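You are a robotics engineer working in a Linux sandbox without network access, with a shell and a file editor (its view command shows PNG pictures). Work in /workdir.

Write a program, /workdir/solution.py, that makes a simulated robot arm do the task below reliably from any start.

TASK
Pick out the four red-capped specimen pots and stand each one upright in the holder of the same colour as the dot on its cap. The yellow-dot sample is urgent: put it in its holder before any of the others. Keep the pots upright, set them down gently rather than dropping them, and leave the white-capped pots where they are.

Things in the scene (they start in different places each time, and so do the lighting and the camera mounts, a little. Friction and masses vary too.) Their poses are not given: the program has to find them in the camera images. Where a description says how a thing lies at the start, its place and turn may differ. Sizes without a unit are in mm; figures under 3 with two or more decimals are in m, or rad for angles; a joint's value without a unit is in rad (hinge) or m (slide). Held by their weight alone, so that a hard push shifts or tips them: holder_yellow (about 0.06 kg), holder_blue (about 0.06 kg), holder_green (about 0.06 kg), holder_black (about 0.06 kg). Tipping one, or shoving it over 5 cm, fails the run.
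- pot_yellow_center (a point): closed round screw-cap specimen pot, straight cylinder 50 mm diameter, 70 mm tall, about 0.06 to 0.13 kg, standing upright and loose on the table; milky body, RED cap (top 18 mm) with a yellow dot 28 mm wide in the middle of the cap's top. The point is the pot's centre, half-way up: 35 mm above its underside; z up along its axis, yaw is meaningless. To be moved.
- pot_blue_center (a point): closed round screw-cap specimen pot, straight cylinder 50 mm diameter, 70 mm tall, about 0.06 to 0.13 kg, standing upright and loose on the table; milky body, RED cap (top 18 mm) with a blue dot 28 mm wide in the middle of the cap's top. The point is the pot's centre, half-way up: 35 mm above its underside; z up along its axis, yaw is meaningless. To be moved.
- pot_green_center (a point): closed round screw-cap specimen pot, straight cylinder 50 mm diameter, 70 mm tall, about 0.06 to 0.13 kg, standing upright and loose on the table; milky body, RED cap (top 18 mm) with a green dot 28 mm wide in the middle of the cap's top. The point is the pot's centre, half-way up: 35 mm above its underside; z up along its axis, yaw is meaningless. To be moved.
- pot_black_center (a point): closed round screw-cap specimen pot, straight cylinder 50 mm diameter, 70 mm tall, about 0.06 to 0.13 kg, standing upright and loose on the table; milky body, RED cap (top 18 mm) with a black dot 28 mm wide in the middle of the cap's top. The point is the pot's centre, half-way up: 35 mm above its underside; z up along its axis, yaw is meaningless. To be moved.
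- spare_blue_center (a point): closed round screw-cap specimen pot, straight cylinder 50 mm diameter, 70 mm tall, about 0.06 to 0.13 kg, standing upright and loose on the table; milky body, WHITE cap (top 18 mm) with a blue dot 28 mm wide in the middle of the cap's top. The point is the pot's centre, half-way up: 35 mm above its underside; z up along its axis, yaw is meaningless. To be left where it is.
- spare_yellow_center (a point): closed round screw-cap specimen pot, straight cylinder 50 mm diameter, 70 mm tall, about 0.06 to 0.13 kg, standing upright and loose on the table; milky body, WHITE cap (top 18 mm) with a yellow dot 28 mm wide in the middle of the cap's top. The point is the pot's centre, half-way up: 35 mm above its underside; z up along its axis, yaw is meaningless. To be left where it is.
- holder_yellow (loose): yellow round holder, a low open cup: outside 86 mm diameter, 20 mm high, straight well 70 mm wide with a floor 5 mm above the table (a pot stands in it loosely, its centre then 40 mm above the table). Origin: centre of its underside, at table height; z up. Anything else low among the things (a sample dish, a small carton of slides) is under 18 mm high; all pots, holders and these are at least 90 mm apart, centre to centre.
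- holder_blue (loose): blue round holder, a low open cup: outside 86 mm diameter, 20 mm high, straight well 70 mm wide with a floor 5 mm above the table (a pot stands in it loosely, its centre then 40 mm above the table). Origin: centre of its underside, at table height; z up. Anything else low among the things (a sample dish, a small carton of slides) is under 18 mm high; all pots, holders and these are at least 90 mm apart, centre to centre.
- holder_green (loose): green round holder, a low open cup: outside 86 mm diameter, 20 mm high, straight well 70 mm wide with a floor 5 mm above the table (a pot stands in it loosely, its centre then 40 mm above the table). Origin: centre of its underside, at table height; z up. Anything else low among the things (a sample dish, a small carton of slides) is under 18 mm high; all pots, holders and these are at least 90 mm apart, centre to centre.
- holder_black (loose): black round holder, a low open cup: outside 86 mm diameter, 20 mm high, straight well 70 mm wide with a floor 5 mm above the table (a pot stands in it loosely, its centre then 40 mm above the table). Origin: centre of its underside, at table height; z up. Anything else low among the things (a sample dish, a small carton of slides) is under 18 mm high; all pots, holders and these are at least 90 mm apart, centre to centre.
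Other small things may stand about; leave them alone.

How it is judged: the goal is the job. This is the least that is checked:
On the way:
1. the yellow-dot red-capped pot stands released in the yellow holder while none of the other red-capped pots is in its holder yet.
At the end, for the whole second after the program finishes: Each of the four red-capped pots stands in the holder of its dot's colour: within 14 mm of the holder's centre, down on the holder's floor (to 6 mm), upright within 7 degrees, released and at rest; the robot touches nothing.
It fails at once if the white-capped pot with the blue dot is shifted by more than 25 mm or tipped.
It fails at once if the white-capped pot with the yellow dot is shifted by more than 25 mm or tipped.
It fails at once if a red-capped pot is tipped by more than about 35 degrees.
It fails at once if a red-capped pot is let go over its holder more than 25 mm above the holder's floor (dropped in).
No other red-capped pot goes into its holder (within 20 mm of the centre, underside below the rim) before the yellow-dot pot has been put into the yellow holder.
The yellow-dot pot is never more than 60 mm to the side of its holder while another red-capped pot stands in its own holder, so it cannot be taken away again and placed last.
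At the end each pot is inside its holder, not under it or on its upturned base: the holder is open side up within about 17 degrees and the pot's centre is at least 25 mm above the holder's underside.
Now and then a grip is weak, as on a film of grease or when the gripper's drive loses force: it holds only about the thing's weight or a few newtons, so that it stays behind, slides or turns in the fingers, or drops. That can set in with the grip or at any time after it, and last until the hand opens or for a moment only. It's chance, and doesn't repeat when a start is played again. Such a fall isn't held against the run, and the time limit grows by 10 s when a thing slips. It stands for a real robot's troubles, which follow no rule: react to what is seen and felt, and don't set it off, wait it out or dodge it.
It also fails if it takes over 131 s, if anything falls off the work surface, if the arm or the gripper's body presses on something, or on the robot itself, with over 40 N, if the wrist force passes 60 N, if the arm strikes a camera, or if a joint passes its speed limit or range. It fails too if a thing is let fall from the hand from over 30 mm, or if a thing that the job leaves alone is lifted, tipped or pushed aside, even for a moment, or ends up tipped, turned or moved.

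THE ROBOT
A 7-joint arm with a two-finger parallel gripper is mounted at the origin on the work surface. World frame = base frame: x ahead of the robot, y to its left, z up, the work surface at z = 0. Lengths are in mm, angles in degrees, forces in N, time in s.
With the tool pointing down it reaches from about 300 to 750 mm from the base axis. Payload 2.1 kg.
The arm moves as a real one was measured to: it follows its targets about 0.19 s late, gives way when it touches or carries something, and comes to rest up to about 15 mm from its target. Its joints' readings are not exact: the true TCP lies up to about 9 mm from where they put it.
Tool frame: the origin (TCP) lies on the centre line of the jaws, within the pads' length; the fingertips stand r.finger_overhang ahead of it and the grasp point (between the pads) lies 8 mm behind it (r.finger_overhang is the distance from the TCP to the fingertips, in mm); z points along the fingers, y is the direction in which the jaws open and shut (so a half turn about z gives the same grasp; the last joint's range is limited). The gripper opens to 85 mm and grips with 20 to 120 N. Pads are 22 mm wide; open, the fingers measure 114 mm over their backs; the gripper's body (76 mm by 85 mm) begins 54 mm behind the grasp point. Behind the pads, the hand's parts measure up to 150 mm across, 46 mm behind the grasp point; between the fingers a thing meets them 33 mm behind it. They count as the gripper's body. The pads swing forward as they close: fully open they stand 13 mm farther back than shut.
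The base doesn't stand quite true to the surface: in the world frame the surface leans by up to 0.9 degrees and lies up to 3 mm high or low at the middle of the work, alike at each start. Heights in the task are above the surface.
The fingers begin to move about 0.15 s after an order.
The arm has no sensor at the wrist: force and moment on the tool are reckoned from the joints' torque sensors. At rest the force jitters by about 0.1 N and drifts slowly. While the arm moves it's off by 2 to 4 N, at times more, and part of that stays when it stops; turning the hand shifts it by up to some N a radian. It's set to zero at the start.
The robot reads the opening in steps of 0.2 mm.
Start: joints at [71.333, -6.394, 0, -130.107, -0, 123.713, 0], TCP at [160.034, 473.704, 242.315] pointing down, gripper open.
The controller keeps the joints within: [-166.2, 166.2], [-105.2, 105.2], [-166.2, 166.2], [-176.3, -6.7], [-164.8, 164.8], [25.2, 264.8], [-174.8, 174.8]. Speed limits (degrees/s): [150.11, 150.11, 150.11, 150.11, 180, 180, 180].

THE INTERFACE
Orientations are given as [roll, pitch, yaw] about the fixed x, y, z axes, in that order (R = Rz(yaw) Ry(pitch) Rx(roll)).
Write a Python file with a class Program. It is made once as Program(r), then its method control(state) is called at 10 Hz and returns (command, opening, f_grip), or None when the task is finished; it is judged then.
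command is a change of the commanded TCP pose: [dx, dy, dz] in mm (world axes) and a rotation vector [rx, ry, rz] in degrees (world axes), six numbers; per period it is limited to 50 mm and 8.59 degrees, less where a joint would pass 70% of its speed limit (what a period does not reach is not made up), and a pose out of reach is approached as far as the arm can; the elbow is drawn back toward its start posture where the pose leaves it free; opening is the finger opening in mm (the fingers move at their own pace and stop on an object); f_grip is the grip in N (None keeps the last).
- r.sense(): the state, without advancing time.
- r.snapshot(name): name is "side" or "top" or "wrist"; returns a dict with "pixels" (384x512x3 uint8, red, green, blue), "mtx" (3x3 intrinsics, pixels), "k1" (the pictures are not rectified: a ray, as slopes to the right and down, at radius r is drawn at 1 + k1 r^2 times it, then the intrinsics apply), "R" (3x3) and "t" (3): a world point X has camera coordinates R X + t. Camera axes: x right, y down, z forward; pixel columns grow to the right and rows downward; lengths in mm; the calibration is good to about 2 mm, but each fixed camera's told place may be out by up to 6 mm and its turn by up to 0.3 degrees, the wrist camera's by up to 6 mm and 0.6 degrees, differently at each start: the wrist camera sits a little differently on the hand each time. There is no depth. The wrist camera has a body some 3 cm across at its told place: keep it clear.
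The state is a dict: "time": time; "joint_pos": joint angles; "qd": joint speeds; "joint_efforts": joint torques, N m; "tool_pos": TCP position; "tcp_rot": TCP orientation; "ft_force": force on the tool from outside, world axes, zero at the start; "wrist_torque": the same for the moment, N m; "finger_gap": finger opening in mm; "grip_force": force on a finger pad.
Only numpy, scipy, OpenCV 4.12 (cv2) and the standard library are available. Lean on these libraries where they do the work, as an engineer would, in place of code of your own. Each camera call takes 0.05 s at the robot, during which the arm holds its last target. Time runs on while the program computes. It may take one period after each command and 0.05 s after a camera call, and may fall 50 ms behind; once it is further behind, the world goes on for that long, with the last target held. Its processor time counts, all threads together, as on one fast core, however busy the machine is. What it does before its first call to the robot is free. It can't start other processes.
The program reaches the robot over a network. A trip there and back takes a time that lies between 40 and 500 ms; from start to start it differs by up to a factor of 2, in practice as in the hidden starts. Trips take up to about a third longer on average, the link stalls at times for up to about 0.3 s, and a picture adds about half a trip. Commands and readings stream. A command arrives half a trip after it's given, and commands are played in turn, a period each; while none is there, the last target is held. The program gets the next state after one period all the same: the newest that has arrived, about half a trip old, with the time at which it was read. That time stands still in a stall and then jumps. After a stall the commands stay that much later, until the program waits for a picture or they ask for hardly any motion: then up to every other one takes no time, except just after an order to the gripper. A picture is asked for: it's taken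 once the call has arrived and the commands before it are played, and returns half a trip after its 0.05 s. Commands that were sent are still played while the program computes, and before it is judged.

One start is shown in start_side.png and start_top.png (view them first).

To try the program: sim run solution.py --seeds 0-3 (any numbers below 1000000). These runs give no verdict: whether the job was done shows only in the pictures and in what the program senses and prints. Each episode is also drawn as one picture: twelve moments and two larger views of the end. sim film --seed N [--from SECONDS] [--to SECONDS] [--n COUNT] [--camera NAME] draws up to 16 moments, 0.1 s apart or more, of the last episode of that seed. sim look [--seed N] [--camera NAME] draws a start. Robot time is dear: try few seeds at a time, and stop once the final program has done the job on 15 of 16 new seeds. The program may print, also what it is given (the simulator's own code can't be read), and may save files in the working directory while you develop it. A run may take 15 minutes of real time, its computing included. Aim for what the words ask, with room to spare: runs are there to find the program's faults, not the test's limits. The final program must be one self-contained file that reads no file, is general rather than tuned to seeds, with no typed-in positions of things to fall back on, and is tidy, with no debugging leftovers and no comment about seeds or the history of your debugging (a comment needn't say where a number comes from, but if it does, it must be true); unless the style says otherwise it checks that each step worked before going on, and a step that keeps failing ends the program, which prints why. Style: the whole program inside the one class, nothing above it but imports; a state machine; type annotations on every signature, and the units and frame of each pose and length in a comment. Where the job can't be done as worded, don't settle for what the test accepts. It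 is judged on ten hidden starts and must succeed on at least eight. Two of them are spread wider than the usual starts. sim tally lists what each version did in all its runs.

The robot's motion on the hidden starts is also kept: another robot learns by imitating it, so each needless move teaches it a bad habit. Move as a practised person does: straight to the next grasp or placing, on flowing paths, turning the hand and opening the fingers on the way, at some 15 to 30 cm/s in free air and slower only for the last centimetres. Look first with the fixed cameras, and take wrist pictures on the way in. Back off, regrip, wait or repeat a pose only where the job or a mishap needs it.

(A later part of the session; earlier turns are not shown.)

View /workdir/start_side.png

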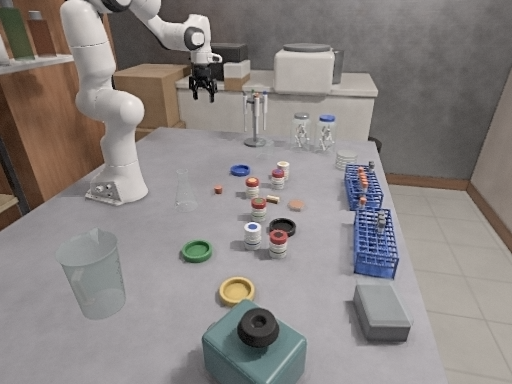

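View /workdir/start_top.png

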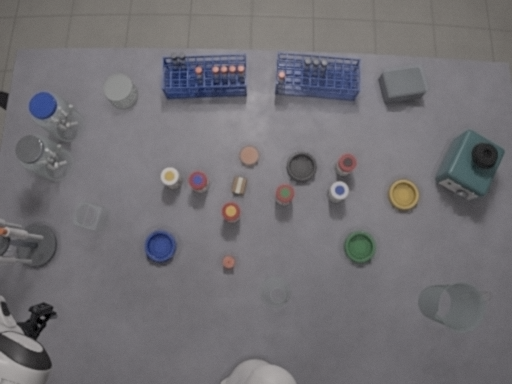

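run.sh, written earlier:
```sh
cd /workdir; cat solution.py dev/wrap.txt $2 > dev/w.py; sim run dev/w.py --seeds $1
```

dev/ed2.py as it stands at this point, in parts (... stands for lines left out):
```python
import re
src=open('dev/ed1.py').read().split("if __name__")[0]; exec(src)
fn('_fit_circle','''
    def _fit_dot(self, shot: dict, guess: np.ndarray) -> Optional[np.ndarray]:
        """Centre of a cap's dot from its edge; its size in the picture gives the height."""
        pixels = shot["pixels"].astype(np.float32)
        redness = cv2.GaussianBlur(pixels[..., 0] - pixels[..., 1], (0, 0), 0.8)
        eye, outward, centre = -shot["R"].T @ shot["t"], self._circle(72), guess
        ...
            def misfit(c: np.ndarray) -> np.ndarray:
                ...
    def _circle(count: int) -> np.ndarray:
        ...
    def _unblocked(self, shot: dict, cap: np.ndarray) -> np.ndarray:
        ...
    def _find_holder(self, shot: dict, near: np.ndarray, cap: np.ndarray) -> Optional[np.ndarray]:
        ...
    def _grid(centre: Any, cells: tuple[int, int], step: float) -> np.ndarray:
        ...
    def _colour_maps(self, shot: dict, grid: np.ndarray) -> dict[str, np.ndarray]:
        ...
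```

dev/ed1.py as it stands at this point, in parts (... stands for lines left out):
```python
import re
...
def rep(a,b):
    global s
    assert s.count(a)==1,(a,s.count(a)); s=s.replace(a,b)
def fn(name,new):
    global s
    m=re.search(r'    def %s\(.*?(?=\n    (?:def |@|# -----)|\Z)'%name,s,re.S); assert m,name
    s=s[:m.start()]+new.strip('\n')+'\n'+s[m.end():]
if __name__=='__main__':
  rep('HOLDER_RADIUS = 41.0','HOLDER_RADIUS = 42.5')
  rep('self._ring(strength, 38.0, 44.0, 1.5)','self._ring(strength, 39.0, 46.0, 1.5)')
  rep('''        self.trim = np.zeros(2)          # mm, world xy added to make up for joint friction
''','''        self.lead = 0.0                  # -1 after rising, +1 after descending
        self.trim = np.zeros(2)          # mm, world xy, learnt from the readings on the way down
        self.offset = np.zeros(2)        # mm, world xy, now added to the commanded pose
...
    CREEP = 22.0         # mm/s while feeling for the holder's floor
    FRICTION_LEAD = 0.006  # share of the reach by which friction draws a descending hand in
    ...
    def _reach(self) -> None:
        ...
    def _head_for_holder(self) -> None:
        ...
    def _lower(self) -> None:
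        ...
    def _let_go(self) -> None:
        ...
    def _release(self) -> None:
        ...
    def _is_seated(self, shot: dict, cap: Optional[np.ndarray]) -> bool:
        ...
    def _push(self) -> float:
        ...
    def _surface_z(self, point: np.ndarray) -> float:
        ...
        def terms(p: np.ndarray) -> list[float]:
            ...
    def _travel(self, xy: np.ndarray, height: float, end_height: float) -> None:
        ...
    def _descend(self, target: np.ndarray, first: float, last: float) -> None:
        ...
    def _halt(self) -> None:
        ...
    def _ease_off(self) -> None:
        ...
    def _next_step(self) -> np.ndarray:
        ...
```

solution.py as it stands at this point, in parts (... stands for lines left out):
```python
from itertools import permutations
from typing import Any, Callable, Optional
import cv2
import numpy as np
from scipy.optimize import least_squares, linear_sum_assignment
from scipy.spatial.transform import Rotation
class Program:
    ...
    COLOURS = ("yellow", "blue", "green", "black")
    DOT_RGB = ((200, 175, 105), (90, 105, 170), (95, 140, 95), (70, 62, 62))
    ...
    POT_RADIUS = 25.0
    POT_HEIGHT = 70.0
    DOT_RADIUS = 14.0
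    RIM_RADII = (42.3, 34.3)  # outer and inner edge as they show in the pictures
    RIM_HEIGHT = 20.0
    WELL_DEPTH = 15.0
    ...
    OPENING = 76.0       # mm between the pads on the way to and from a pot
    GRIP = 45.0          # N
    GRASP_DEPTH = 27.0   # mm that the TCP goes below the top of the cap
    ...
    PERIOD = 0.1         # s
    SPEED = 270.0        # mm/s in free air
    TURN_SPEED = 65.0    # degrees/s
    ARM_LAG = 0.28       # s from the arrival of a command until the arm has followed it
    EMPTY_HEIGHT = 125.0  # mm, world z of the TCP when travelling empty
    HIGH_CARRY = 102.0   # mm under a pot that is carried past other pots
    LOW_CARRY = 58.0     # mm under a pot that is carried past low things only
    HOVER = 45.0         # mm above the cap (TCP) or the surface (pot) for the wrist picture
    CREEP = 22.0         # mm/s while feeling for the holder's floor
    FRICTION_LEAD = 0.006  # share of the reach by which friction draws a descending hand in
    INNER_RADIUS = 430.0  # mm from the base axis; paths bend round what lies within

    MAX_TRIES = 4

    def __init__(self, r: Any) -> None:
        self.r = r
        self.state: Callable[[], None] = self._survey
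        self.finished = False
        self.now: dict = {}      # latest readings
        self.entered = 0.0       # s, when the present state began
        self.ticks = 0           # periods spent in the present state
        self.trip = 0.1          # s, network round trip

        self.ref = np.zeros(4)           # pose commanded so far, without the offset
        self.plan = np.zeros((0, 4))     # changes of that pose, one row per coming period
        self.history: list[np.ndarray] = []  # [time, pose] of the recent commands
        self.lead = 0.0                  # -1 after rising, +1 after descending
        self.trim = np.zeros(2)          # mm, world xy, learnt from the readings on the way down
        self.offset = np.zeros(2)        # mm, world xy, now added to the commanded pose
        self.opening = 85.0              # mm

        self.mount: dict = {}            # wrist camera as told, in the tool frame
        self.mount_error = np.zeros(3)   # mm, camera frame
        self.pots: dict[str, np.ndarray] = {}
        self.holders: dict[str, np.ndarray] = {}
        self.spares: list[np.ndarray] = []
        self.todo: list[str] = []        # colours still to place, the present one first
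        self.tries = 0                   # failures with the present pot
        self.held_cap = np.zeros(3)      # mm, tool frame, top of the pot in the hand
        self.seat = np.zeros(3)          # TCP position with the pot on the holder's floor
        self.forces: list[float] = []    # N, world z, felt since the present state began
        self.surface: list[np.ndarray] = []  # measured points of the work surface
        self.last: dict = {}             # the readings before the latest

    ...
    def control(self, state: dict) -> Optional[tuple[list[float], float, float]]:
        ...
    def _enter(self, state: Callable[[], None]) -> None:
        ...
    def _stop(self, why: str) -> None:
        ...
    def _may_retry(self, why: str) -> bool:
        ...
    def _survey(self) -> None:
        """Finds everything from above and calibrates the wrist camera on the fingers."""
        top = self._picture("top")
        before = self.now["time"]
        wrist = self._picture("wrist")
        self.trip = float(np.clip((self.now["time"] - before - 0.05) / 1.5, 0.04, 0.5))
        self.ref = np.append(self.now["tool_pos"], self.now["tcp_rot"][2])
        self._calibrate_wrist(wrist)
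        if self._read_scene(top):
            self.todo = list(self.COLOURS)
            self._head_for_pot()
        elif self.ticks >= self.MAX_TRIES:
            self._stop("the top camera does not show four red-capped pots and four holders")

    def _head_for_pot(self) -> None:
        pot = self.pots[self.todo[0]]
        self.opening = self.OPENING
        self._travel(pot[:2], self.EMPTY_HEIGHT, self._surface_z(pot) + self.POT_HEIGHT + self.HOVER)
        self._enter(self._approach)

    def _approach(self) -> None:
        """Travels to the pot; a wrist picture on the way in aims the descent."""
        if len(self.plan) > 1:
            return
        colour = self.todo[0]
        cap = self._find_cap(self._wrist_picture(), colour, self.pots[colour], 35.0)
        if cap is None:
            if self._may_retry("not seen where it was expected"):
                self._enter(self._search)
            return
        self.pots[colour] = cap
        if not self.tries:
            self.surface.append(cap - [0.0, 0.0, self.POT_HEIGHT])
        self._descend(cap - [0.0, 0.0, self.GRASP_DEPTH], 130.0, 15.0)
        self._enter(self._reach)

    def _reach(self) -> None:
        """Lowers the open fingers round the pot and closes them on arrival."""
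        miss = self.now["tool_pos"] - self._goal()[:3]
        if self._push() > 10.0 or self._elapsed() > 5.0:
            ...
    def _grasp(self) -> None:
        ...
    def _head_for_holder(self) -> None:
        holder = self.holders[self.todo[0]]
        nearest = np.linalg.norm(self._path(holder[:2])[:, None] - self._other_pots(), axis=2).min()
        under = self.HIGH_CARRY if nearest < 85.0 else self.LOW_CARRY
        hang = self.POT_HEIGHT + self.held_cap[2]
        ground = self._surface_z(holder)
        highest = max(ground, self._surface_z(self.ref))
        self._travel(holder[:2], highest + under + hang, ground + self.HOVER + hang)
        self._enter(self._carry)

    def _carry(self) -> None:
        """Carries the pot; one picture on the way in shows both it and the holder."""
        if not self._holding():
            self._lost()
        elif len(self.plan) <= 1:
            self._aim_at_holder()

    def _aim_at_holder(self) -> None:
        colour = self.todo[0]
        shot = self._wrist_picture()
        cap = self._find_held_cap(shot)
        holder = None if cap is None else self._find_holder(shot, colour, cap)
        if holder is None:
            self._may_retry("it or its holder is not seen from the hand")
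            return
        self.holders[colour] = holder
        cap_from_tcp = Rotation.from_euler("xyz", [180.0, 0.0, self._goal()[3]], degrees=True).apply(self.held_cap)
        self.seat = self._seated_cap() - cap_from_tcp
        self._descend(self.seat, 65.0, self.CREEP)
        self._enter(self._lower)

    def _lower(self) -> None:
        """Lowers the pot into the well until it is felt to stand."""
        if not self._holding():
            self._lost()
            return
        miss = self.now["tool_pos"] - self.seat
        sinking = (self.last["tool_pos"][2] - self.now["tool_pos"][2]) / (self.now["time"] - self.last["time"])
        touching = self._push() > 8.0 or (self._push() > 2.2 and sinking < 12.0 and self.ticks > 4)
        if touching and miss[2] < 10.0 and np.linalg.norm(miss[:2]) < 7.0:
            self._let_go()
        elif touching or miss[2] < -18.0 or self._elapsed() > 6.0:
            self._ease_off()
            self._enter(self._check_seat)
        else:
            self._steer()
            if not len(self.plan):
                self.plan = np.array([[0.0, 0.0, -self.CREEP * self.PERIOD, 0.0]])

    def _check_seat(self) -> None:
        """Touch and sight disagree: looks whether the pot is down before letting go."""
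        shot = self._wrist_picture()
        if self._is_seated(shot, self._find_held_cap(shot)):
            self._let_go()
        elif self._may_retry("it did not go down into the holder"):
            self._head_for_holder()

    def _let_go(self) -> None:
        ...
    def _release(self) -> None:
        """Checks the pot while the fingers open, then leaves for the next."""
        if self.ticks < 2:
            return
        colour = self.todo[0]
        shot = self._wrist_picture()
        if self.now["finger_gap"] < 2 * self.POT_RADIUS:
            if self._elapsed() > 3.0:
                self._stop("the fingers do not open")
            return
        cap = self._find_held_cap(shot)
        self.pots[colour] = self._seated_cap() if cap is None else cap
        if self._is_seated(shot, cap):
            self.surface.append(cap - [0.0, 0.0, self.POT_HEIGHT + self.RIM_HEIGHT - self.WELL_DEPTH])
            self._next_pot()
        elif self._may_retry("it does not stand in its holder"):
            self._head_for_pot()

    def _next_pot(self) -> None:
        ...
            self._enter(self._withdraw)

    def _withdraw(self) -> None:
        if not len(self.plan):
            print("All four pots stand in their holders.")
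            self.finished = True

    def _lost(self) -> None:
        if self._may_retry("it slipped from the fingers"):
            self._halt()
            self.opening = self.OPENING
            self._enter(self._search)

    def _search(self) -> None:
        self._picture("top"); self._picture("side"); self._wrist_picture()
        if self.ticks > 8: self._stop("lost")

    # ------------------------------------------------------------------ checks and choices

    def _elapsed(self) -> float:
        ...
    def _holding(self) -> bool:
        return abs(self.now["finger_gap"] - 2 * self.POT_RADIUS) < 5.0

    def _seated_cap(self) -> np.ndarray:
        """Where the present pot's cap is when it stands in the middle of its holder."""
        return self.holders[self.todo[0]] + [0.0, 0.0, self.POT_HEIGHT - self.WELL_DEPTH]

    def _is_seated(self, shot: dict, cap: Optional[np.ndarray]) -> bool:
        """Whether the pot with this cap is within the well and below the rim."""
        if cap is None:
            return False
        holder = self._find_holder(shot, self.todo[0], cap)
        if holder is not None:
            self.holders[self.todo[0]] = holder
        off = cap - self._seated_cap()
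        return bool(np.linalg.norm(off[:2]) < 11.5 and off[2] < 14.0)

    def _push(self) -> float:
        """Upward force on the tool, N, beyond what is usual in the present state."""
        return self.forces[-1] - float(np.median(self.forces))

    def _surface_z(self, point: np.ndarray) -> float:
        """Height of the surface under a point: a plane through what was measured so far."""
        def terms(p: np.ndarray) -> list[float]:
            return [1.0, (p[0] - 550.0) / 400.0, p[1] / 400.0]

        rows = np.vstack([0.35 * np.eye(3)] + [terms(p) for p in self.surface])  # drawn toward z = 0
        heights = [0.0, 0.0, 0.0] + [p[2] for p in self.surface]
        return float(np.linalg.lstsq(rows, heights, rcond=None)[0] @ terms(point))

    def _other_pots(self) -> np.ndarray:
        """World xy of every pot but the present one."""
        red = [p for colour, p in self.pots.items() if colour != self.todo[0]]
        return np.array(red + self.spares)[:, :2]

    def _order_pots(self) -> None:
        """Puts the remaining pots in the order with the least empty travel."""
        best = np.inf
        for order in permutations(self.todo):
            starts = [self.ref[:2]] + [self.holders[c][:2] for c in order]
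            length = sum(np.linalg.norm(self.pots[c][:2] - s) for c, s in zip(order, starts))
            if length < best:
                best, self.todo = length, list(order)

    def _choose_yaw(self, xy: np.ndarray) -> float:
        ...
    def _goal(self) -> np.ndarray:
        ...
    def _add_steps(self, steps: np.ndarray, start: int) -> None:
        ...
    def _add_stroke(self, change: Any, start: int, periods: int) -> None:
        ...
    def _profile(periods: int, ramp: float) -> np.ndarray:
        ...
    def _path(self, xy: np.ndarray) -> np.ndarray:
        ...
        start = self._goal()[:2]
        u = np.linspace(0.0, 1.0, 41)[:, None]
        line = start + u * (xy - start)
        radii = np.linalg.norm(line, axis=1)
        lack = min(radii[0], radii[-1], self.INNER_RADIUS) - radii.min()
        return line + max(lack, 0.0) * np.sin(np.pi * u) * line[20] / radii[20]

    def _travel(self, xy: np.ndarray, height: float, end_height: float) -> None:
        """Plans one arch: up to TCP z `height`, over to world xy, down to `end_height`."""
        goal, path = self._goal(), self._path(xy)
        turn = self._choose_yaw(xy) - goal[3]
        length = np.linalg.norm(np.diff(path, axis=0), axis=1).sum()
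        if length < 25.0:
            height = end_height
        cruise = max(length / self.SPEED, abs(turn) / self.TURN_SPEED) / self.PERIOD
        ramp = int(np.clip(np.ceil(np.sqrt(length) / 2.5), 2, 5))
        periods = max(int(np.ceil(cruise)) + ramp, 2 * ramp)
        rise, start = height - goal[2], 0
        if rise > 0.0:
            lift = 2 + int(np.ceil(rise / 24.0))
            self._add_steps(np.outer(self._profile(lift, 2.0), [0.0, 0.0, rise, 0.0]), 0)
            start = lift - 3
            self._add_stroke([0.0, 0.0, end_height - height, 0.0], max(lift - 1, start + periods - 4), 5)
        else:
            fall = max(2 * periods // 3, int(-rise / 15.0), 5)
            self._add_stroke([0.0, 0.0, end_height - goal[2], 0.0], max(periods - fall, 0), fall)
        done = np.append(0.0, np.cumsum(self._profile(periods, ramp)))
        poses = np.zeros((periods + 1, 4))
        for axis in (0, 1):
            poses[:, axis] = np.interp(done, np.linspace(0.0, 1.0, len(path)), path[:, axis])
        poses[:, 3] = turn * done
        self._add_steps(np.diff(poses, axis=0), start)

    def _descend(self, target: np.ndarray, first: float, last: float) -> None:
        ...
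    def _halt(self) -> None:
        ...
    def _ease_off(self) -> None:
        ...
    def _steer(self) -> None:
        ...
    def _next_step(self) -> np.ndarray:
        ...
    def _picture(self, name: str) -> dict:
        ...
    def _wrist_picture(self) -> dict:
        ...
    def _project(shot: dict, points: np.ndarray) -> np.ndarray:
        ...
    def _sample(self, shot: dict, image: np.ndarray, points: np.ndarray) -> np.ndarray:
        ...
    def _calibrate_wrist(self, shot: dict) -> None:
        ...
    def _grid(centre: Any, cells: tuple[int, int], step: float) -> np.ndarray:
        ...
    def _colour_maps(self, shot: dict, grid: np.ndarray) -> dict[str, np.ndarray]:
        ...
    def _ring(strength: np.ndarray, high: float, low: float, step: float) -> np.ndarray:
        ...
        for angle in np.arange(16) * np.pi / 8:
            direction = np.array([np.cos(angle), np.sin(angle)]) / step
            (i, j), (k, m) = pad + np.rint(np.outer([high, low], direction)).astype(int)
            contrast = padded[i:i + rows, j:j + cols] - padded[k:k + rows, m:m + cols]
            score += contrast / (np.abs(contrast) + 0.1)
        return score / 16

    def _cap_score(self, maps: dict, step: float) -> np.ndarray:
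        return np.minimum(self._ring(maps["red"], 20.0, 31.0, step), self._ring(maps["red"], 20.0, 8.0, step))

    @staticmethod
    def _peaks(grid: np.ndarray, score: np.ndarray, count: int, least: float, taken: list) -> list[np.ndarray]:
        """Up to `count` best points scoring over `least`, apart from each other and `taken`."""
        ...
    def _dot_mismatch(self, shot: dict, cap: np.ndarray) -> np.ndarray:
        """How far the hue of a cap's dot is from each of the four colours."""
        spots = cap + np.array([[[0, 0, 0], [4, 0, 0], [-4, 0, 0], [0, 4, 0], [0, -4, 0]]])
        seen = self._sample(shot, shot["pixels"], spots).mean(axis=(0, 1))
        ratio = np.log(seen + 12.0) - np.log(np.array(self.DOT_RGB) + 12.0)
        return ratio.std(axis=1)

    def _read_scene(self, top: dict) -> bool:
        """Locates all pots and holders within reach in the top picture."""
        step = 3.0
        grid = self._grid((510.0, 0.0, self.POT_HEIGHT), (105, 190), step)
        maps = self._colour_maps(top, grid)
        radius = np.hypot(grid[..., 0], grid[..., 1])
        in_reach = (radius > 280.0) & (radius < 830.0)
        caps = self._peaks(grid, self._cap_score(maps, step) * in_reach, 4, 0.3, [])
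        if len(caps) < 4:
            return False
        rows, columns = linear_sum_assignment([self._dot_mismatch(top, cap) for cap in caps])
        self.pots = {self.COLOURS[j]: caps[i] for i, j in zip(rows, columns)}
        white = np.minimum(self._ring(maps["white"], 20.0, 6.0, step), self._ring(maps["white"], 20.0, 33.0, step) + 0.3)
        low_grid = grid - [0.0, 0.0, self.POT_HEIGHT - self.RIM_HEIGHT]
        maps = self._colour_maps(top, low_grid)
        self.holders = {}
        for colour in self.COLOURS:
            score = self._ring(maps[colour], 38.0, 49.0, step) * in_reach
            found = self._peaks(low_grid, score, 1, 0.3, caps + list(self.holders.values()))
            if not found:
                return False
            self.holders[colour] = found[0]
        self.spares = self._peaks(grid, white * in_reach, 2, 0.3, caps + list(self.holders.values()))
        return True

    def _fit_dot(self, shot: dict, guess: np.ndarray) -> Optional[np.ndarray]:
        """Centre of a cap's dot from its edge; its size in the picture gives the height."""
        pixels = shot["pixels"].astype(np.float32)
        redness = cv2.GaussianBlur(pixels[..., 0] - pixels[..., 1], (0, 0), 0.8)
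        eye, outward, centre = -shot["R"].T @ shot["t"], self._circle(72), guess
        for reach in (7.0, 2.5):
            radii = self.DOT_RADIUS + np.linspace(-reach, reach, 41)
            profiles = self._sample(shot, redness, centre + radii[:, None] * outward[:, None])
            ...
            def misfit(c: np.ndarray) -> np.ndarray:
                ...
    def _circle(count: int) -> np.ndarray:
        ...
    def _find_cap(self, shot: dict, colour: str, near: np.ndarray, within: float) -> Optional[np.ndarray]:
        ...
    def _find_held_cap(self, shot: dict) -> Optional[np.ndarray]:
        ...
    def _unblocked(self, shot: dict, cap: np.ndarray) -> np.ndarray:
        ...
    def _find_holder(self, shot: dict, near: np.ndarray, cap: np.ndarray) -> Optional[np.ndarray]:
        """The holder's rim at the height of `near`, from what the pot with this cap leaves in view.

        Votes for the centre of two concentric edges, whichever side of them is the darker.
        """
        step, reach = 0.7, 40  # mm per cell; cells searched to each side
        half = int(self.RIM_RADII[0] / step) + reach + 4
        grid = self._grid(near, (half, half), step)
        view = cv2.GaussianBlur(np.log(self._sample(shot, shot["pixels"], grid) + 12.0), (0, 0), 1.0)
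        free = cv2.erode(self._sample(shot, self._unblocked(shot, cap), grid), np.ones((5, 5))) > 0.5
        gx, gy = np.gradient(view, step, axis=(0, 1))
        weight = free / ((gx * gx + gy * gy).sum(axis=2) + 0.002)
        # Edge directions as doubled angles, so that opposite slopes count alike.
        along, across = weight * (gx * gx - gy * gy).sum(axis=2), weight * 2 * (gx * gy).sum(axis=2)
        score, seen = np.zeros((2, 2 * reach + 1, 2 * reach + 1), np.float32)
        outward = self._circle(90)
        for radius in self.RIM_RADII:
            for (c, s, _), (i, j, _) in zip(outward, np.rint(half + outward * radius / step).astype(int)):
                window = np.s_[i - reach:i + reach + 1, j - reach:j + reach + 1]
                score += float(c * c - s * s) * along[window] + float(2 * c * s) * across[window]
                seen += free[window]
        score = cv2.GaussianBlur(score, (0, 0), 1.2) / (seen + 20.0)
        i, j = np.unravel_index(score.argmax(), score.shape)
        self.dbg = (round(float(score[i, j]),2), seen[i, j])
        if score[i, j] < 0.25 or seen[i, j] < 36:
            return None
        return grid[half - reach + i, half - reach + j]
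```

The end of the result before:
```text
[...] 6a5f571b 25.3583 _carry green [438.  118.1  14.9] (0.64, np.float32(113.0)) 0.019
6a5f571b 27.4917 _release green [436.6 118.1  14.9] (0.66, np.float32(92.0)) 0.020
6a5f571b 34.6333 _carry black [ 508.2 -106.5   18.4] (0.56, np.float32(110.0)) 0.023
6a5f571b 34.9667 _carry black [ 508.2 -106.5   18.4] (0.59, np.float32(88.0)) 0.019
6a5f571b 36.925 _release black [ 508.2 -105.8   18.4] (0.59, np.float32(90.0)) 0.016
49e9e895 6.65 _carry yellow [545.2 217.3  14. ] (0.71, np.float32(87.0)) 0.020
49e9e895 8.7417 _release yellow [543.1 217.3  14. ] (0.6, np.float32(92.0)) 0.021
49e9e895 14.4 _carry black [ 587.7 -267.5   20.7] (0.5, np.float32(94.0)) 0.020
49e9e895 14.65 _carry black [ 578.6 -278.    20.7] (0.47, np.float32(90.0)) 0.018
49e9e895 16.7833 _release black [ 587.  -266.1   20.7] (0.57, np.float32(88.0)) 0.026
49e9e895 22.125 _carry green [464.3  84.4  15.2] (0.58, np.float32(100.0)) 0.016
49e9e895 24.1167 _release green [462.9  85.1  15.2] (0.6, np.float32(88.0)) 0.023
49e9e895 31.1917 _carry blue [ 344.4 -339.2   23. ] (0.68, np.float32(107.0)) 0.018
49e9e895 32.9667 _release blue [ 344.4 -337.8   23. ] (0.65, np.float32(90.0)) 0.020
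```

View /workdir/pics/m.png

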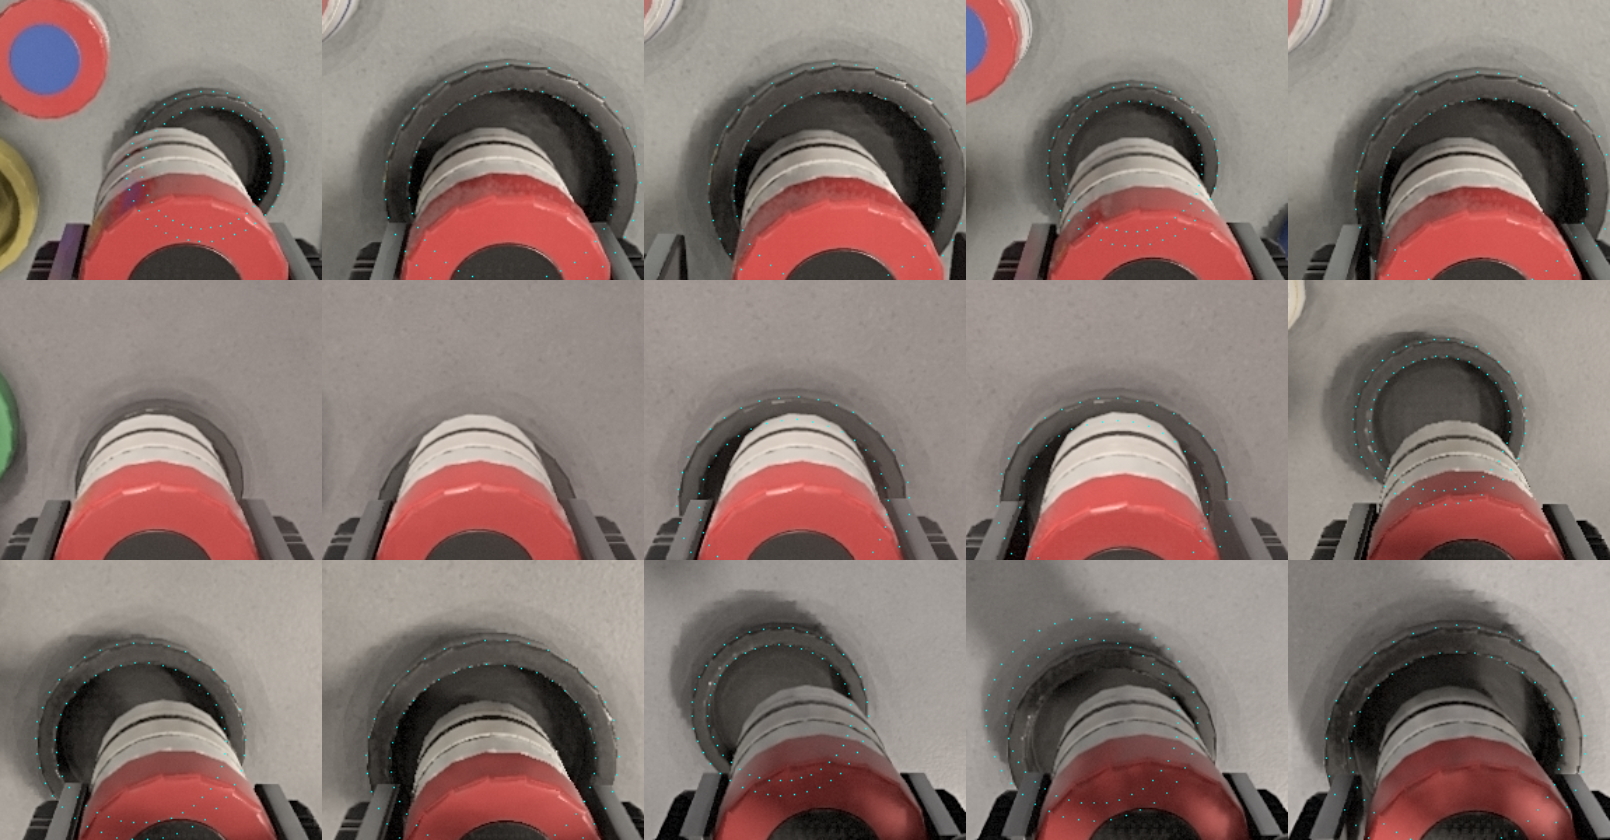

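```bash
cd /workdir; cat > dev/off5.py <<'E'
import sys; sys.path.insert(0,'.')
from solution import *
import pickle,time
np.set_printoptions(precision=2,suppress=True,linewidth=220)
cases=[]
for id in sys.argv[1:]:
    d=pickle.load(open(f'data/r{id}.pkl','rb')); p=Program(None); p.mount=d['mount']; p.mount_error=d['me']
    for s in d['S']:
        if s[2] not in('_release','_carry','_check_seat','_lower'): continue
        p._picture=lambda n: dict(s[3]); w=p._wrist_picture()
        c=s[5][0]; cap=p._find_cap(w,c,w['tool_pos']+[0,0,27],25)
        if cap is None or c!='black': continue
        near=d['holders'][c]+0; near[2]=min(d['pots'][c][2]-55,21 if near[1]>-200 else 27)
        cases.append((w,near,cap,c))
def run(shot,near,cap,c,eps,blur,hp,sg,wall):
    self=p; step,reach=.7,40
    half = int(self.RIM_RADII[0] / step) + reach + 12
    grid = self._grid(near, (half, half), step)
    raw=np.log(self._sample(shot, shot["pixels"], grid) + 12.0)
    view = cv2.GaussianBlur(raw, (0, 0), blur)
    if hp: view=view-hp*cv2.GaussianBlur(raw,(0,0),3)
    free = cv2.erode(self._sample(shot, self._unblocked(shot, cap), grid), np.ones((5, 5))) > 0.5
    gx, gy = np.gradient(view, step, axis=(0, 1))
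    weight = free / ((gx * gx + gy * gy).sum(axis=2) + eps)
    along, across = weight * (gx * gx - gy * gy).sum(axis=2), weight * 2 * (gx * gy).sum(axis=2)
    score, seen = np.zeros((2, 2 * reach + 1, 2 * reach + 1), np.float32)
    outward = self._circle(90)
    f=self._colour_maps(shot,grid)[c]; f=np.tanh((f-np.median(f[free]))/.1)*free
    W=lambda o,r:(lambda i,j,_:np.s_[i - reach:i + reach + 1, j - reach:j + reach + 1])(*np.rint(half+o*r/step).astype(int))
    for o in outward:
        cc,s,_=o
        for radius in self.RIM_RADII:
            window=W(o,radius)
            score += (cc * cc - s * s) * along[window] + (2 * cc * s) * across[window]
            seen += free[window]
        score+=sg*(f[W(o,40)]-f[W(o,46)])*free[W(o,40)]*free[W(o,46)]
    score = cv2.GaussianBlur(score, (0, 0), wall) / (seen + 20.0)
    G=grid[half-reach:half+reach+1,half-reach:half+reach+1]; dist=np.linalg.norm(G-near,axis=2)
    b=G[dist<7][score[dist<7].argmax()]; dist=np.linalg.norm(G-b,axis=2)
    return score[dist<1].max(),score[dist>5].max()
for prm in [(.002,1,0,0,1.2),(.01,1,0,0,1.2),(.03,1,0,0,1.2),(.002,.7,1,0,1.),(.006,.7,1,0,1.),(.002,1,0,.5,1.2),(.01,1,0,.5,1.2),(.006,.7,1,.5,1.),(.006,.7,.7,.5,1.),(.006,.7,1,.25,1.)]:
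    r=np.array([run(*c,*prm) for c in cases]); print(prm,'\n  ',r[:,0],'\n  ',r[:,1]/r[:,0])
E
python3 dev/off5.py 374bd4d9 4f69bd77 6a44e9c3 6a5f571b 49e9e895
```

```text
(0.002, 1, 0, 0, 1.2) 
   [0.62 0.59 0.59 0.54 0.54 0.32 0.22 0.53 0.57 0.56 0.59 0.6  0.5  0.46 0.57] 
   [0.89 0.91 0.89 0.93 1.12 1.   0.93 0.73 0.77 0.84 0.76 0.79 0.89 1.02 0.87]
(0.01, 1, 0, 0, 1.2) 
   [0.54 0.51 0.51 0.43 0.43 0.26 0.18 0.44 0.46 0.46 0.51 0.51 0.41 0.38 0.5 ] 
   [0.88 0.84 0.84 0.85 1.17 0.74 0.8  0.67 0.72 0.7  0.66 0.72 0.77 0.78 0.72]
(0.03, 1, 0, 0, 1.2) 
   [0.44 0.42 0.42 0.32 0.33 0.19 0.14 0.35 0.36 0.35 0.42 0.42 0.31 0.29 0.43] 
   [0.85 0.77 0.78 0.79 1.27 0.71 0.76 0.65 0.73 0.58 0.65 0.69 0.7  0.7  0.62]
(0.002, 0.7, 1, 0, 1.0) 
   [0.48 0.45 0.46 0.4  0.45 0.28 0.19 0.46 0.49 0.47 0.49 0.48 0.44 0.42 0.49] 
   [0.88 0.76 0.74 0.95 0.85 0.87 0.97 0.76 0.8  0.77 0.86 0.78 0.85 0.82 0.72]
(0.006, 0.7, 1, 0, 1.0) 
   [0.42 0.41 0.42 0.35 0.41 0.24 0.17 0.4  0.42 0.4  0.44 0.43 0.39 0.36 0.45] 
   [0.88 0.71 0.69 0.85 0.76 0.78 0.85 0.69 0.78 0.7  0.78 0.74 0.77 0.72 0.7 ]
(0.002, 1, 0, 0.5, 1.2) 
   [0.71 0.67 0.66 0.59 0.62 0.39 0.25 0.61 0.66 0.63 0.66 0.67 0.53 0.5  0.66] 
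   [0.85 0.93 0.89 1.06 1.09 1.01 1.09 0.77 0.77 0.94 0.81 0.84 1.1  1.15 0.91]
(0.01, 1, 0, 0.5, 1.2) 
   [0.63 0.58 0.58 0.5  0.51 0.33 0.2  0.52 0.56 0.52 0.57 0.59 0.44 0.42 0.58] 
   [0.82 0.86 0.84 0.88 1.14 0.73 0.9  0.68 0.7  0.83 0.67 0.71 0.97 0.95 0.79]
(0.006, 0.7, 1, 0.5, 1.0) 
   [0.51 0.48 0.49 0.41 0.47 0.31 0.19 0.48 0.51 0.46 0.5  0.5  0.42 0.41 0.53] 
   [0.8  0.75 0.71 0.81 0.83 0.81 1.01 0.76 0.78 0.71 0.7  0.73 0.79 0.76 0.72]
(0.006, 0.7, 0.7, 0.5, 1.0) 
   [0.56 0.5  0.51 0.44 0.47 0.32 0.19 0.5  0.54 0.49 0.52 0.54 0.44 0.42 0.56] 
   [0.78 0.74 0.69 0.78 0.85 0.76 0.95 0.73 0.72 0.7  0.62 0.67 0.8  0.74 0.7 ]
(0.006, 0.7, 1, 0.25, 1.0) 
   [0.47 0.44 0.45 0.38 0.44 0.28 0.18 0.44 0.47 0.43 0.47 0.47 0.41 0.38 0.49] 
   [0.84 0.7  0.68 0.89 0.77 0.78 0.92 0.73 0.78 0.68 0.73 0.72 0.78 0.78 0.71]
```

```bash
cd /workdir; cat > dev/ed3.py <<'E'
import re
src=open('dev/ed1.py').read().split("if __name__")[0]; exec(src)
rep('''        view = cv2.GaussianBlur(np.log(self._sample(shot, shot["pixels"], grid) + 12.0), (0, 0), 1.0)
''','''        view = np.log(self._sample(shot, shot["pixels"], grid) + 12.0)
        view = cv2.GaussianBlur(view, (0, 0), 0.7) - 0.9 * cv2.GaussianBlur(view, (0, 0), 3.0)
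''')
rep("+ 0.002)","+ 0.006)")
rep('''        score = cv2.GaussianBlur(score, (0, 0), 1.2) / (seen + 20.0)
        i, j = np.unravel_index(score.argmax(), score.shape)
''','''        score = cv2.GaussianBlur(score, (0, 0), 1.0) / (seen + 20.0)
        centres = grid[half - reach:half + reach + 1, half - reach:half + reach + 1]
        likely = score - 0.003 * np.linalg.norm(centres - near, axis=2)
        i, j = np.unravel_index(likely.argmax(), score.shape)
''')
rep('''        if score[i, j] < 0.25 or seen[i, j] < 36:
            return None
        return grid[half - reach + i, half - reach + j]
''','''        return centres[i, j] if score[i, j] > 0.28 and seen[i, j] >= 45 else None
''')
rep('''        self.pots: dict[str, np.ndarray] = {}
        self.holders: dict[str, np.ndarray] = {}
        self.spares: list[np.ndarray] = []
''','''        self.things: dict[tuple[str, str], np.ndarray] = {}     # (kind, name): best known place
        self.unvisited: dict[tuple[str, str], np.ndarray] = {}  # places as the top camera gave them
        self.fixes: list[tuple[np.ndarray, np.ndarray]] = []    # such a place, and the measured one
''')
rep('''        self.surface: list[np.ndarray] = []  # measured points of the work surface
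''','')
s=s.replace("self.pots[self.todo[0]]",'self.things["pot", self.todo[0]]').replace("self.holders[self.todo[0]]",'self.things["holder", self.todo[0]]')
fn('_read_scene','''
    def _read_scene(self, top: dict) -> bool:
        """Locates all pots and holders within reach in the top picture."""
        step = 3.0
        grid = self._grid((510.0, 0.0, self.POT_HEIGHT), (105, 190), step)
        low_grid = grid - [0.0, 0.0, self.POT_HEIGHT - self.RIM_HEIGHT]
        maps, low_maps = self._colour_maps(top, grid), self._colour_maps(top, low_grid)
        in_reach = np.abs(np.hypot(grid[..., 0], grid[..., 1]) - 555.0) < 275.0
        red = np.minimum(self._ring(maps["red"], 20.0, 31.0, step),
                         self._ring(maps["red"], 20.0, 8.0, step))
        caps = self._peaks(grid, red * in_reach, 4, 0.3, [])
        if len(caps) < 4:
            return False
        rows, columns = linear_sum_assignment([self._dot_mismatch(top, cap) for cap in caps])
        found = {("pot", self.COLOURS[j]): caps[i] for i, j in zip(rows, columns)}
        for colour in self.COLOURS:
            score = self._ring(low_maps[colour], 38.0, 49.0, step) * in_reach
            rims = self._peaks(low_grid, score, 1, 0.3, list(found.values()))
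            if not rims:
                return False
            found["holder", colour] = rims[0]
        white = np.minimum(self._ring(maps["white"], 20.0, 6.0, step),
                           self._ring(maps["white"], 20.0, 33.0, step) + 0.3)
        for n, cap in enumerate(self._peaks(grid, white * in_reach, 2, 0.3, list(found.values()))):
            found["pot", f"white {n}"] = cap
        self.things, self.unvisited = found, dict(found)
        return True
''')
fn('_cap_score','    def DEL(self):\n        pass'); s=s.replace('    def DEL(self):\n        pass\n\n','')
fn('_surface_z','''
    def _correction(self, point: np.ndarray) -> np.ndarray:
        """What to add to a place from the top camera; its z is the height of the surface there.

        A linear fit to the places measured so far, drawn toward no correction.
        """
        def terms(p: np.ndarray) -> list[float]:
            return [1.0, (p[0] - 550.0) / 400.0, p[1] / 400.0]

        rows = np.vstack([np.diag([0.25, 0.35, 0.35])] + [terms(told) for told, _ in self.fixes])
        errors = np.vstack([np.zeros((3, 3))] + [measured - told for told, measured in self.fixes])
        return terms(point) @ np.linalg.lstsq(rows, errors, rcond=None)[0]

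    def _surface_z(self, point: np.ndarray) -> float:
        return float(self._correction(point)[2])

    def _learn(self, kind: str, measured: np.ndarray) -> None:
        """Notes where the present pot or holder is and improves the places not yet visited."""
        key = (kind, self.todo[0])
        self.things[key] = measured
        if key in self.unvisited:
            self.fixes.append((self.unvisited.pop(key), measured))
            for other, told in self.unvisited.items():
                self.things[other] = told + self._correction(told)
''')
fn('_other_pots','''
    def _other_pots(self) -> np.ndarray:
        """World xy of every pot but the present one."""
        return np.array([place[:2] for (kind, name), place in self.things.items()
                         if kind == "pot" and name != self.todo[0]])
''')
rep('''self.holders[c][:2] for c''','''self.things["holder", c][:2] for c''')
rep('''            length = sum(np.linalg.norm(self.pots[c][:2] - s) for c, s in zip(order, starts))''','''            length = sum(np.linalg.norm(self.things["pot", c][:2] - start)
                         for c, start in zip(order, starts))''')
fn('_approach','''
    def _approach(self) -> None:
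        """Travels to the pot; a wrist picture on the way in aims the descent."""
        if len(self.plan) > 1:
            return
        colour = self.todo[0]
        cap = self._find_cap(self._wrist_picture(), colour, self.things["pot", colour], 40.0)
        if cap is None or abs(cap[2] - self._surface_z(cap) - self.POT_HEIGHT) > 25.0:
            if self._may_retry("not seen where it was expected"):
                self._enter(self._search)
            return
        self._learn("pot", cap)
        self._descend(cap - [0.0, 0.0, self.GRASP_DEPTH], 130.0, 15.0)
        self._enter(self._reach)
''')
rep('''        self._travel(holder[:2], highest + under + hang, ground + self.HOVER + hang)
''','''        # The pot hides the holder's far side from the camera, so it stops a little beyond.
        yaw = self._choose_yaw(holder[:2])
        beyond = 6.0 * np.array([np.cos(np.radians(yaw)), np.sin(np.radians(yaw))])
        self._travel(holder[:2] + beyond, yaw, highest + under + hang, ground + self.HOVER + hang)
''')
rep("self._travel(pot[:2], self.EMPTY_HEIGHT, self._surface_z(pot) + self.POT_HEIGHT + self.HOVER)","""hover = self._surface_z(pot) + self.POT_HEIGHT + self.HOVER
        self._travel(pot[:2], self._choose_yaw(pot[:2]), self.EMPTY_HEIGHT, hover)""")
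rep("def _travel(self, xy: np.ndarray, height","def _travel(self, xy: np.ndarray, yaw: float, height")
rep("turn = self._choose_yaw(xy) - goal[3]","turn = yaw - goal[3]")
fn('_aim_at_holder','''
    def _aim_at_holder(self) -> None:
        key = ("holder", self.todo[0])
        shot = self._wrist_picture()
        cap = self._find_held_cap(shot)
        holder = None if cap is None else self._find_holder(shot, self.things[key], cap)
        upright = Rotation.from_euler("xyz", [180.0, 0.0, self._goal()[3]], degrees=True)
        if holder is not None:
            self.things[key] = holder
            self.seat = self._seated_cap() - upright.apply(self.held_cap)
            self._descend(self.seat, 65.0, self.CREEP)
            self._enter(self._lower)
        elif self._may_retry("it or its holder is not seen from the hand"):
            self._add_stroke([*upright.apply([10.0, 0.0, -3.0]), 0.0], 0, 3)
            self._add_stroke(np.zeros(4), 0, 6)
''')
fn('_is_seated','''
    def _is_seated(self, shot: dict, cap: Optional[np.ndarray]) -> bool:
        """Whether the pot with this cap is down in the well rather than on the rim."""
        if cap is None:
            return False
        key = ("holder", self.todo[0])
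        holder = self._find_holder(shot, self.things[key], cap)
        if holder is not None:
            self.things[key] = holder
        off = cap - self._seated_cap()
        aside = np.linalg.norm(off[:2])
        # The floor's height is known less well than the rim's place.
        return bool((aside < 11.5 and off[2] < 8.0)
                    or (holder is not None and aside < 6.0 and off[2] < 16.0))
''')
rep('''        self.pots[colour] = self._seated_cap() if cap is None else cap
        if self._is_seated(shot, cap):
            self.surface.append(cap - [0.0, 0.0, self.POT_HEIGHT + self.RIM_HEIGHT - self.WELL_DEPTH])
''','''        self.things["pot", colour] = self._seated_cap() if cap is None else cap
        if self._is_seated(shot, cap):
            rim_z = cap[2] - self.POT_HEIGHT + self.WELL_DEPTH
            self._learn("holder", np.append(self.things["holder", colour][:2], rim_z))
''')
rep("miss[2] < 10.0 and np","miss[2] < 8.0 and np")
rep("FRICTION_LEAD = 0.006","FRICTION_LEAD = 0.0045")
fn('_lost','''
    def _lost(self) -> None:
        if self._may_retry("it slipped from the fingers"):
            self._halt()
            place = self.last["tool_pos"]
            self.things["pot", self.todo[0]] = np.append(place[:2], self._surface_z(place) + self.POT_HEIGHT)
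            self._head_for_pot()
''')
open('solution.py','w').write(s)
E
python3 dev/ed3.py
python3 - <<'E'
s=open('/workdir/dev/wrap.txt').read()
s=s.replace("s.pots[s.todo[0]]","s.things['pot',s.todo[0]]").replace("s.holders[s.todo[0]]","s.things['holder',s.todo[0]]").replace("pots=s.pots,holders=s.holders,spares=s.spares","things=s.things")
s=s.replace("def _find_holder(s,shot,colour,cap)","def _find_holder(s,shot,near,cap)").replace("_find_holder(shot,colour,cap); s.E.append((s.now['time'],'holder',colour,s.holders[colour].copy(),c,","_find_holder(shot,near,cap); s.hs=getattr(s,'hs','')+' (%s %.2f %d)'%(None if c is None else (c-near)[:2],*s.dbg); s.E.append((s.now['time'],'holder',s.dbg,near,c,")
s=s.replace(",'dh',s._seated_cap()-h); return o",",s.hs); s.hs=''; return o")
s=s.replace("        s.L.append(","        if s.state.__name__ in('_carry','_lower') and s.now['grip_force']<35 and not getattr(s,'wk',0): s.wk=1; print('WEAK',s.now['time'],s.now['grip_force'])\n        s.L.append(")
open('/workdir/dev/wrap.txt','w').write(s)
E
time bash dev/run.sh 1,4-8 2>&1 | cut -c1-230
```

```text
seed 1: ran (38.74 s, 0.05 s of it while the program computed)
  peaks (forces smoothed over 0.04 s; joint_speed as a share of its limit): {'wrist_N': 8.2, 'joint_speed': 0.42}
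  printed:
    5.7 yellow grasp miss [-2.5  3.3  6.3] cap [ 585.5 -368.6   77.3] reach 1.2
    11.4    held [  0.4  -0.3 -23.9] holder [614.3 231.8  23.7] miss [ 1.9 -1.4] above -8.3 push 2.5 lower 1.8 seat [ 2.5 -3.2 -8.2]  ([14.  -0.7] 0.49 89) ([-1.4  0.7] 0.48 80)
    14.7 blue grasp miss [ 0.1 -2.5  6.7] cap [547.8 391.1  58.3] reach 1.1
    21.0    held [ -4.6  -0.  -29.1] holder [ 419.5 -433.6   27.5] miss [2.7 0.5] above -2.5 push 4.8 lower 1.5 seat [ 5.2  0.1 -4.3]  ([ 0.  -4.9] 0.41 99) ([0.7 0.7] 0.42 86)
    25.3 green grasp miss [-1.9 -0.5  9. ] cap [429.5  70.3  64.6] reach 1.0
    29.4    held [ -0.8   0.  -28.4] holder [ 612.5 -121.7   21.1] miss [ 1.2 -0.7] above -0.7 push 3.3 lower 1.4 seat [ 3.3 -1.4 -1.8]  ([ 7.  -2.8] 0.46 92) ([-0.7  0.7] 0.46 82)
    32.5 black grasp miss [-1.5 -2.2  7.8] cap [527.7 -58.9  66.7] reach 1.1
    WEAK 34.925 10.12986347079277
    36.2    held [ -3.6   0.3 -29.2] holder [713.6 -60.4  20.7] miss [ 1.4 -0.7] above 4.2 push 2.2 lower 1.3 seat [ 2.5 -3.2 -1.3]  ([-7.   0.7] 0.49 107) ([0.  2.1] 0.47 89)
    All four pots stand in their holders.
    log 37b58974 trip 0.09 t 37.3
seed 4: ran (32.67 s, 0.07 s of it while the program computed)
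  peaks (forces smoothed over 0.04 s; joint_speed as a share of its limit): {'wrist_N': 8.3, 'joint_speed': 0.34}
  printed:
    4.9 yellow grasp miss [-3.2  2.9  8. ] cap [670.2  39.7  70. ] reach 1.3
    8.5    held [ -1.9  -0.3 -24.1] holder [ 677.5 -115.3   20. ] miss [-1.1  1.3] above 0.3 push 3.6 lower 1.4 seat [-0.3  0.7 -0.1]  ([-7.  -5.6] 0.56 114) ([-0.7  0.7] 0.51 82)
    11.6 blue grasp miss [-1.3  3.1  9.2] cap [ 611.9 -277.2   70.9] reach 1.0
    15.0    held [ -0.4  -0.4 -27.3] holder [ 473.4 -269.3   20.7] miss [-2.   0.6] above 0.9 push 3.8 lower 1.4 seat [-0.5 -0.8  0.8]  ([-2.8 -1.4] 0.49 127) ([-0.7  1.4] 0.46 78)
    18.2 green grasp miss [-1.7  0.8  8.1] cap [ 358.8 -353.1   70. ] reach 1.1
    22.5    held [  0.5  -0.2 -28.1] holder [ 489.6 -110.6   20.3] miss [ 1.7 -1. ] above -1.5 push 4.2 lower 1.6 seat [ 2.5 -2.  -2.2]  ([-2.1  0. ] 0.44 109) ([0.  1.4] 0.44 79)
    25.9 black grasp miss [ 0.3 -0.5  8.8] cap [520.6  99.1  63.3] reach 1.1
    30.1    held [ -5.   -0.  -27.9] holder [377.  369.9  10.9] miss [1.5 0.4] above -0.3 push 3.2 lower 1.5 seat [ 4.7 -0.1 -0.6]  ([-4.9  6.3] 0.50 104) ([-1.4  0.7] 0.48 90)
    All four pots stand in their holders.
    log 65c8642f trip 0.11 t 31.3
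seed 5: ran (33.68 s, 0.07 s of it while the program computed)
  peaks (forces smoothed over 0.04 s; joint_speed as a share of its limit): {'wrist_N': 8.11, 'joint_speed': 0.38}
  printed:
    4.7 yellow grasp miss [-2.9  0.6  9.9] cap [587.8  54.   69.2] reach 1.2
    8.5    held [ -2.9  -0.5 -24.9] holder [ 559.  -192.5   19.2] miss [-0.2  2.1] above 2.6 push 3.4 lower 1.3 seat [1.7 2.8 1.7]  ([-4.2  4.9] 0.57 106) ([0. 0.] 0.54 86)
    11.7 green grasp miss [-1.1  1.5  8.4] cap [ 461.8 -113.    65.9] reach 1.1
    16.4    held [  0.6  -0.7 -28.3] holder [618.8 241.8  18.5] miss [ 1.2 -1.6] above -5.4 push 3.7 lower 1.8 seat [ 2.  -2.7 -5.9]  ([0.  9.1] 0.45 85) ([-0.7  1.4] 0.45 78)
    19.7 black grasp miss [-1.9  1.2  7.6] cap [683.4 156.7  62.3] reach 1.2
    WEAK 20.4583 14.943899810314178
    23.9    held [ -3.1  -0.3 -28.5] holder [548.9 -35.5  17.2] miss [0.9 0.5] above -3.6 push 4.2 lower 1.7 seat [ 1.6  1.  -0.2]  ([2.1 3.5] 0.46 116) ([-0.7  0.7] 0.41 82)
    27.0 blue grasp miss [-3.4  2.5  8.5] cap [673.   25.8  66.9] reach 1.0
    31.0    held [ -2.   -0.6 -26.3] holder [459.2  74.7  15.3] miss [-0.6 -0.2] above 0.7 push 2.7 lower 1.5 seat [ 1.9 -0.9  1.1]  ([-1.4  0.7] 0.47 121) ([-0.7  0.7] 0.47 84)
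    All four pots stand in their holders.
    log 31a82d8a trip 0.23 t 32.2
seed 6: ran (33.65 s, 0.05 s of it while the program computed)
  peaks (forces smoothed over 0.04 s; joint_speed as a share of its limit): {'wrist_N': 7.47, 'joint_speed': 0.35}
  printed:
    5.0 yellow grasp miss [-2.6  1.6  6.9] cap [ 585.4 -131.3   72.7] reach 1.1
    8.4    held [ -2.5  -0.4 -23.7] holder [432.5 -94.8  22.5] miss [-0.8 -0. ] above -3.4 push 3.0 lower 1.4 seat [ 0.6 -2.1 -2.9]  ([-2.8  2.8] 0.53 116) ([-0.7  1.4] 0.45 81)
    12.2 black grasp miss [ 1.  -0.4  7.6] cap [529.8 168.4  62.6] reach 1.3
    15.8    held [ -3.9  -0.3 -27.5] holder [646.7  63.8  17.1] miss [-1.7 -1.6] above -0.6 push 12.9 lower 1.4 seat [ 2.3 -0.4 -1.4]  ([2.8 0. ] 0.45 84) ([-0.7  0. ] 0.44 85)
    19.0 green grasp miss [0.7 0.1 6.2] cap [633.6 190.6  62.1] reach 1.1
    24.5    held [ -3.3  -0.4 -27.8] holder [ 343.  -277.9   24.3] miss [ 0.2 -0.3] above -3.5 push 5.0 lower 1.6 seat [ 1.5 -2.3 -3.6]  ([ 2.1 -2.8] 0.45 113) ([0.  1.4] 0.40 83)
    27.8 blue grasp miss [0.1 1.2 6.6] cap [ 570.4 -341.6   69.7] reach 1.1
    31.1    held [ -3.4  -0.5 -28.2] holder [ 509.  -236.1   20.3] miss [-0.4  0.9] above -0.1 push 2.8 lower 1.4 seat [ 0.8 -0.1 -0.7]  ([ 0.  -2.1] 0.49 120) ([0.  1.4] 0.45 84)
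    All four pots stand in their holders.
    log 08995b72 trip 0.07 t 32.3
seed 7: ran (34.19 s, 0.07 s of it while the program computed)
  peaks (forces smoothed over 0.04 s; joint_speed as a share of its limit): {'wrist_N': 7.82, 'joint_speed': 0.39}
  printed:
    4.7 yellow grasp miss [-2.2  2.5  6.9] cap [664.7  90.   68.4] reach 1.2
    8.5    held [ -2.3  -0.1 -25. ] holder [478.8 -38.1  18.6] miss [-2.  -0.8] above 0.2 push 2.9 lower 1.3 seat [ 0.7 -2.5  0.2]  ([4.2 0. ] 0.55 118) ([-2.1  0.7] 0.45 83)
    12.2 black grasp miss [-1.  -0.9 12.6] cap [595.5 191.3  61.7] reach 1.3
    16.5    held [ -4.9  -0.  -28.4] holder [536.4 421.1  10.1] miss [ 0.3 -2.1] above 0.7 push 2.9 lower 1.5 seat [ 2.1 -2.8 -0.1]  ([6.3 7.7] 0.39 65) ([-1.4  0.7] 0.47 86)
    20.2 green grasp miss [-1.1  0.2  8.3] cap [537.  116.   63.4] reach 1.1
    23.9    held [ -1.2   0.2 -28.2] holder [702.7 -15.2  18.2] miss [-0.9  1. ] above 0.2 push 3.2 lower 1.4 seat [ 0.4  2.9 -1.1]  ([6.3 1.4] 0.37 78) ([0. 0.] 0.44 79)
    27.7 blue grasp miss [0.4 2.  7.5] cap [ 624.2 -345.8   73. ] reach 1.1
    !!! 30.0 _carry blue pot: it or its holder is not seen from the hand
    !!! 30.7 _carry blue pot: it or its holder is not seen from the hand
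    !!! 31.4 _carry blue pot: it or its holder is not seen from the hand
    !!! 32.1 _carry blue pot: it or its holder is not seen from the hand
    !!! 32.8 _carry blue pot: it or its holder is not seen from the hand
    Stopped: the blue pot failed 5 times
    log 6205e937 trip 0.09 t 32.6
seed 8: ran (36.98 s, 0.07 s of it while the program computed)
  peaks (forces smoothed over 0.04 s; joint_speed as a share of its limit): {'wrist_N': 7.13, 'joint_speed': 0.34}
  printed:
    4.6 yellow grasp miss [-2.3 -0.5  9.2] cap [585.1  76.8  70.2] reach 1.1
    9.3    held [ -1.8  -0.2 -23.9] holder [ 391.  -409.    20.1] miss [0.  3.1] above 5.2 push 13.4 lower 1.2 seat [0.4 1.3 5. ]  ([-10.5  -4.2] 0.57 112) ([0.7 0.7] 0.54 88)
    14.9 green grasp miss [-0.  -0.2  9.3] cap [434.8 353.2  60.4] reach 1.3
    19.1    held [ -4.6   0.1 -26.7] holder [424.9  88.2  16.5] miss [-1.  -0.8] above -0.7 push 3.7 lower 1.6 seat [ 0.9 -1.6 -0.6]  ([-2.8 -4.9] 0.48 111) ([-0.7  1.4] 0.45 86)
    22.7 black grasp miss [-1.8 -1.   9.7] cap [586.  216.6  62.4] reach 1.1
    WEAK 24.8917 14.086323827505112
    26.9    held [ -4.5   0.2 -28.1] holder [627.2 -13.9  19.2] miss [-0.8  0.5] above 1.1 push 3.3 lower 1.5 seat [ 2.   1.2 -1.3]  ([-2.1 -4.2] 0.54 105) ([-0.7  0.7] 0.51 86)
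    30.1 blue grasp miss [-1.9  0.6  8.2] cap [686.2 105.   63.2] reach 1.1
    34.3    held [ -4.1  -0.2 -28.7] holder [453.9 -67.1  18.9] miss [-0.4 -0.2] above -0.8 push 8.1 lower 1.4 seat [ 1.9 -2.2 -0.9]  ([-0.7 -0.7] 0.52 121) ([-0.7  1.4] 0.47 85)
    All four pots stand in their holders.
    log 3a28dfa6 trip 0.13 t 35.5
seed 1 drawn, picture: /workdir/pics/film_15_1.png
seed 4 drawn, picture: /workdir/pics/film_15_4.png
seed 5 drawn, picture: /workdir/pics/film_15_5.png
seed 6 drawn, picture: /workdir/pics/film_15_6.png
seed 7 drawn, picture: /workdir/pics/film_15_7.png
seed 8 drawn, picture: /workdir/pics/film_15_8.png
6 run

real	2m50.319s
user	0m0.058s
sys	0m0.014s
```

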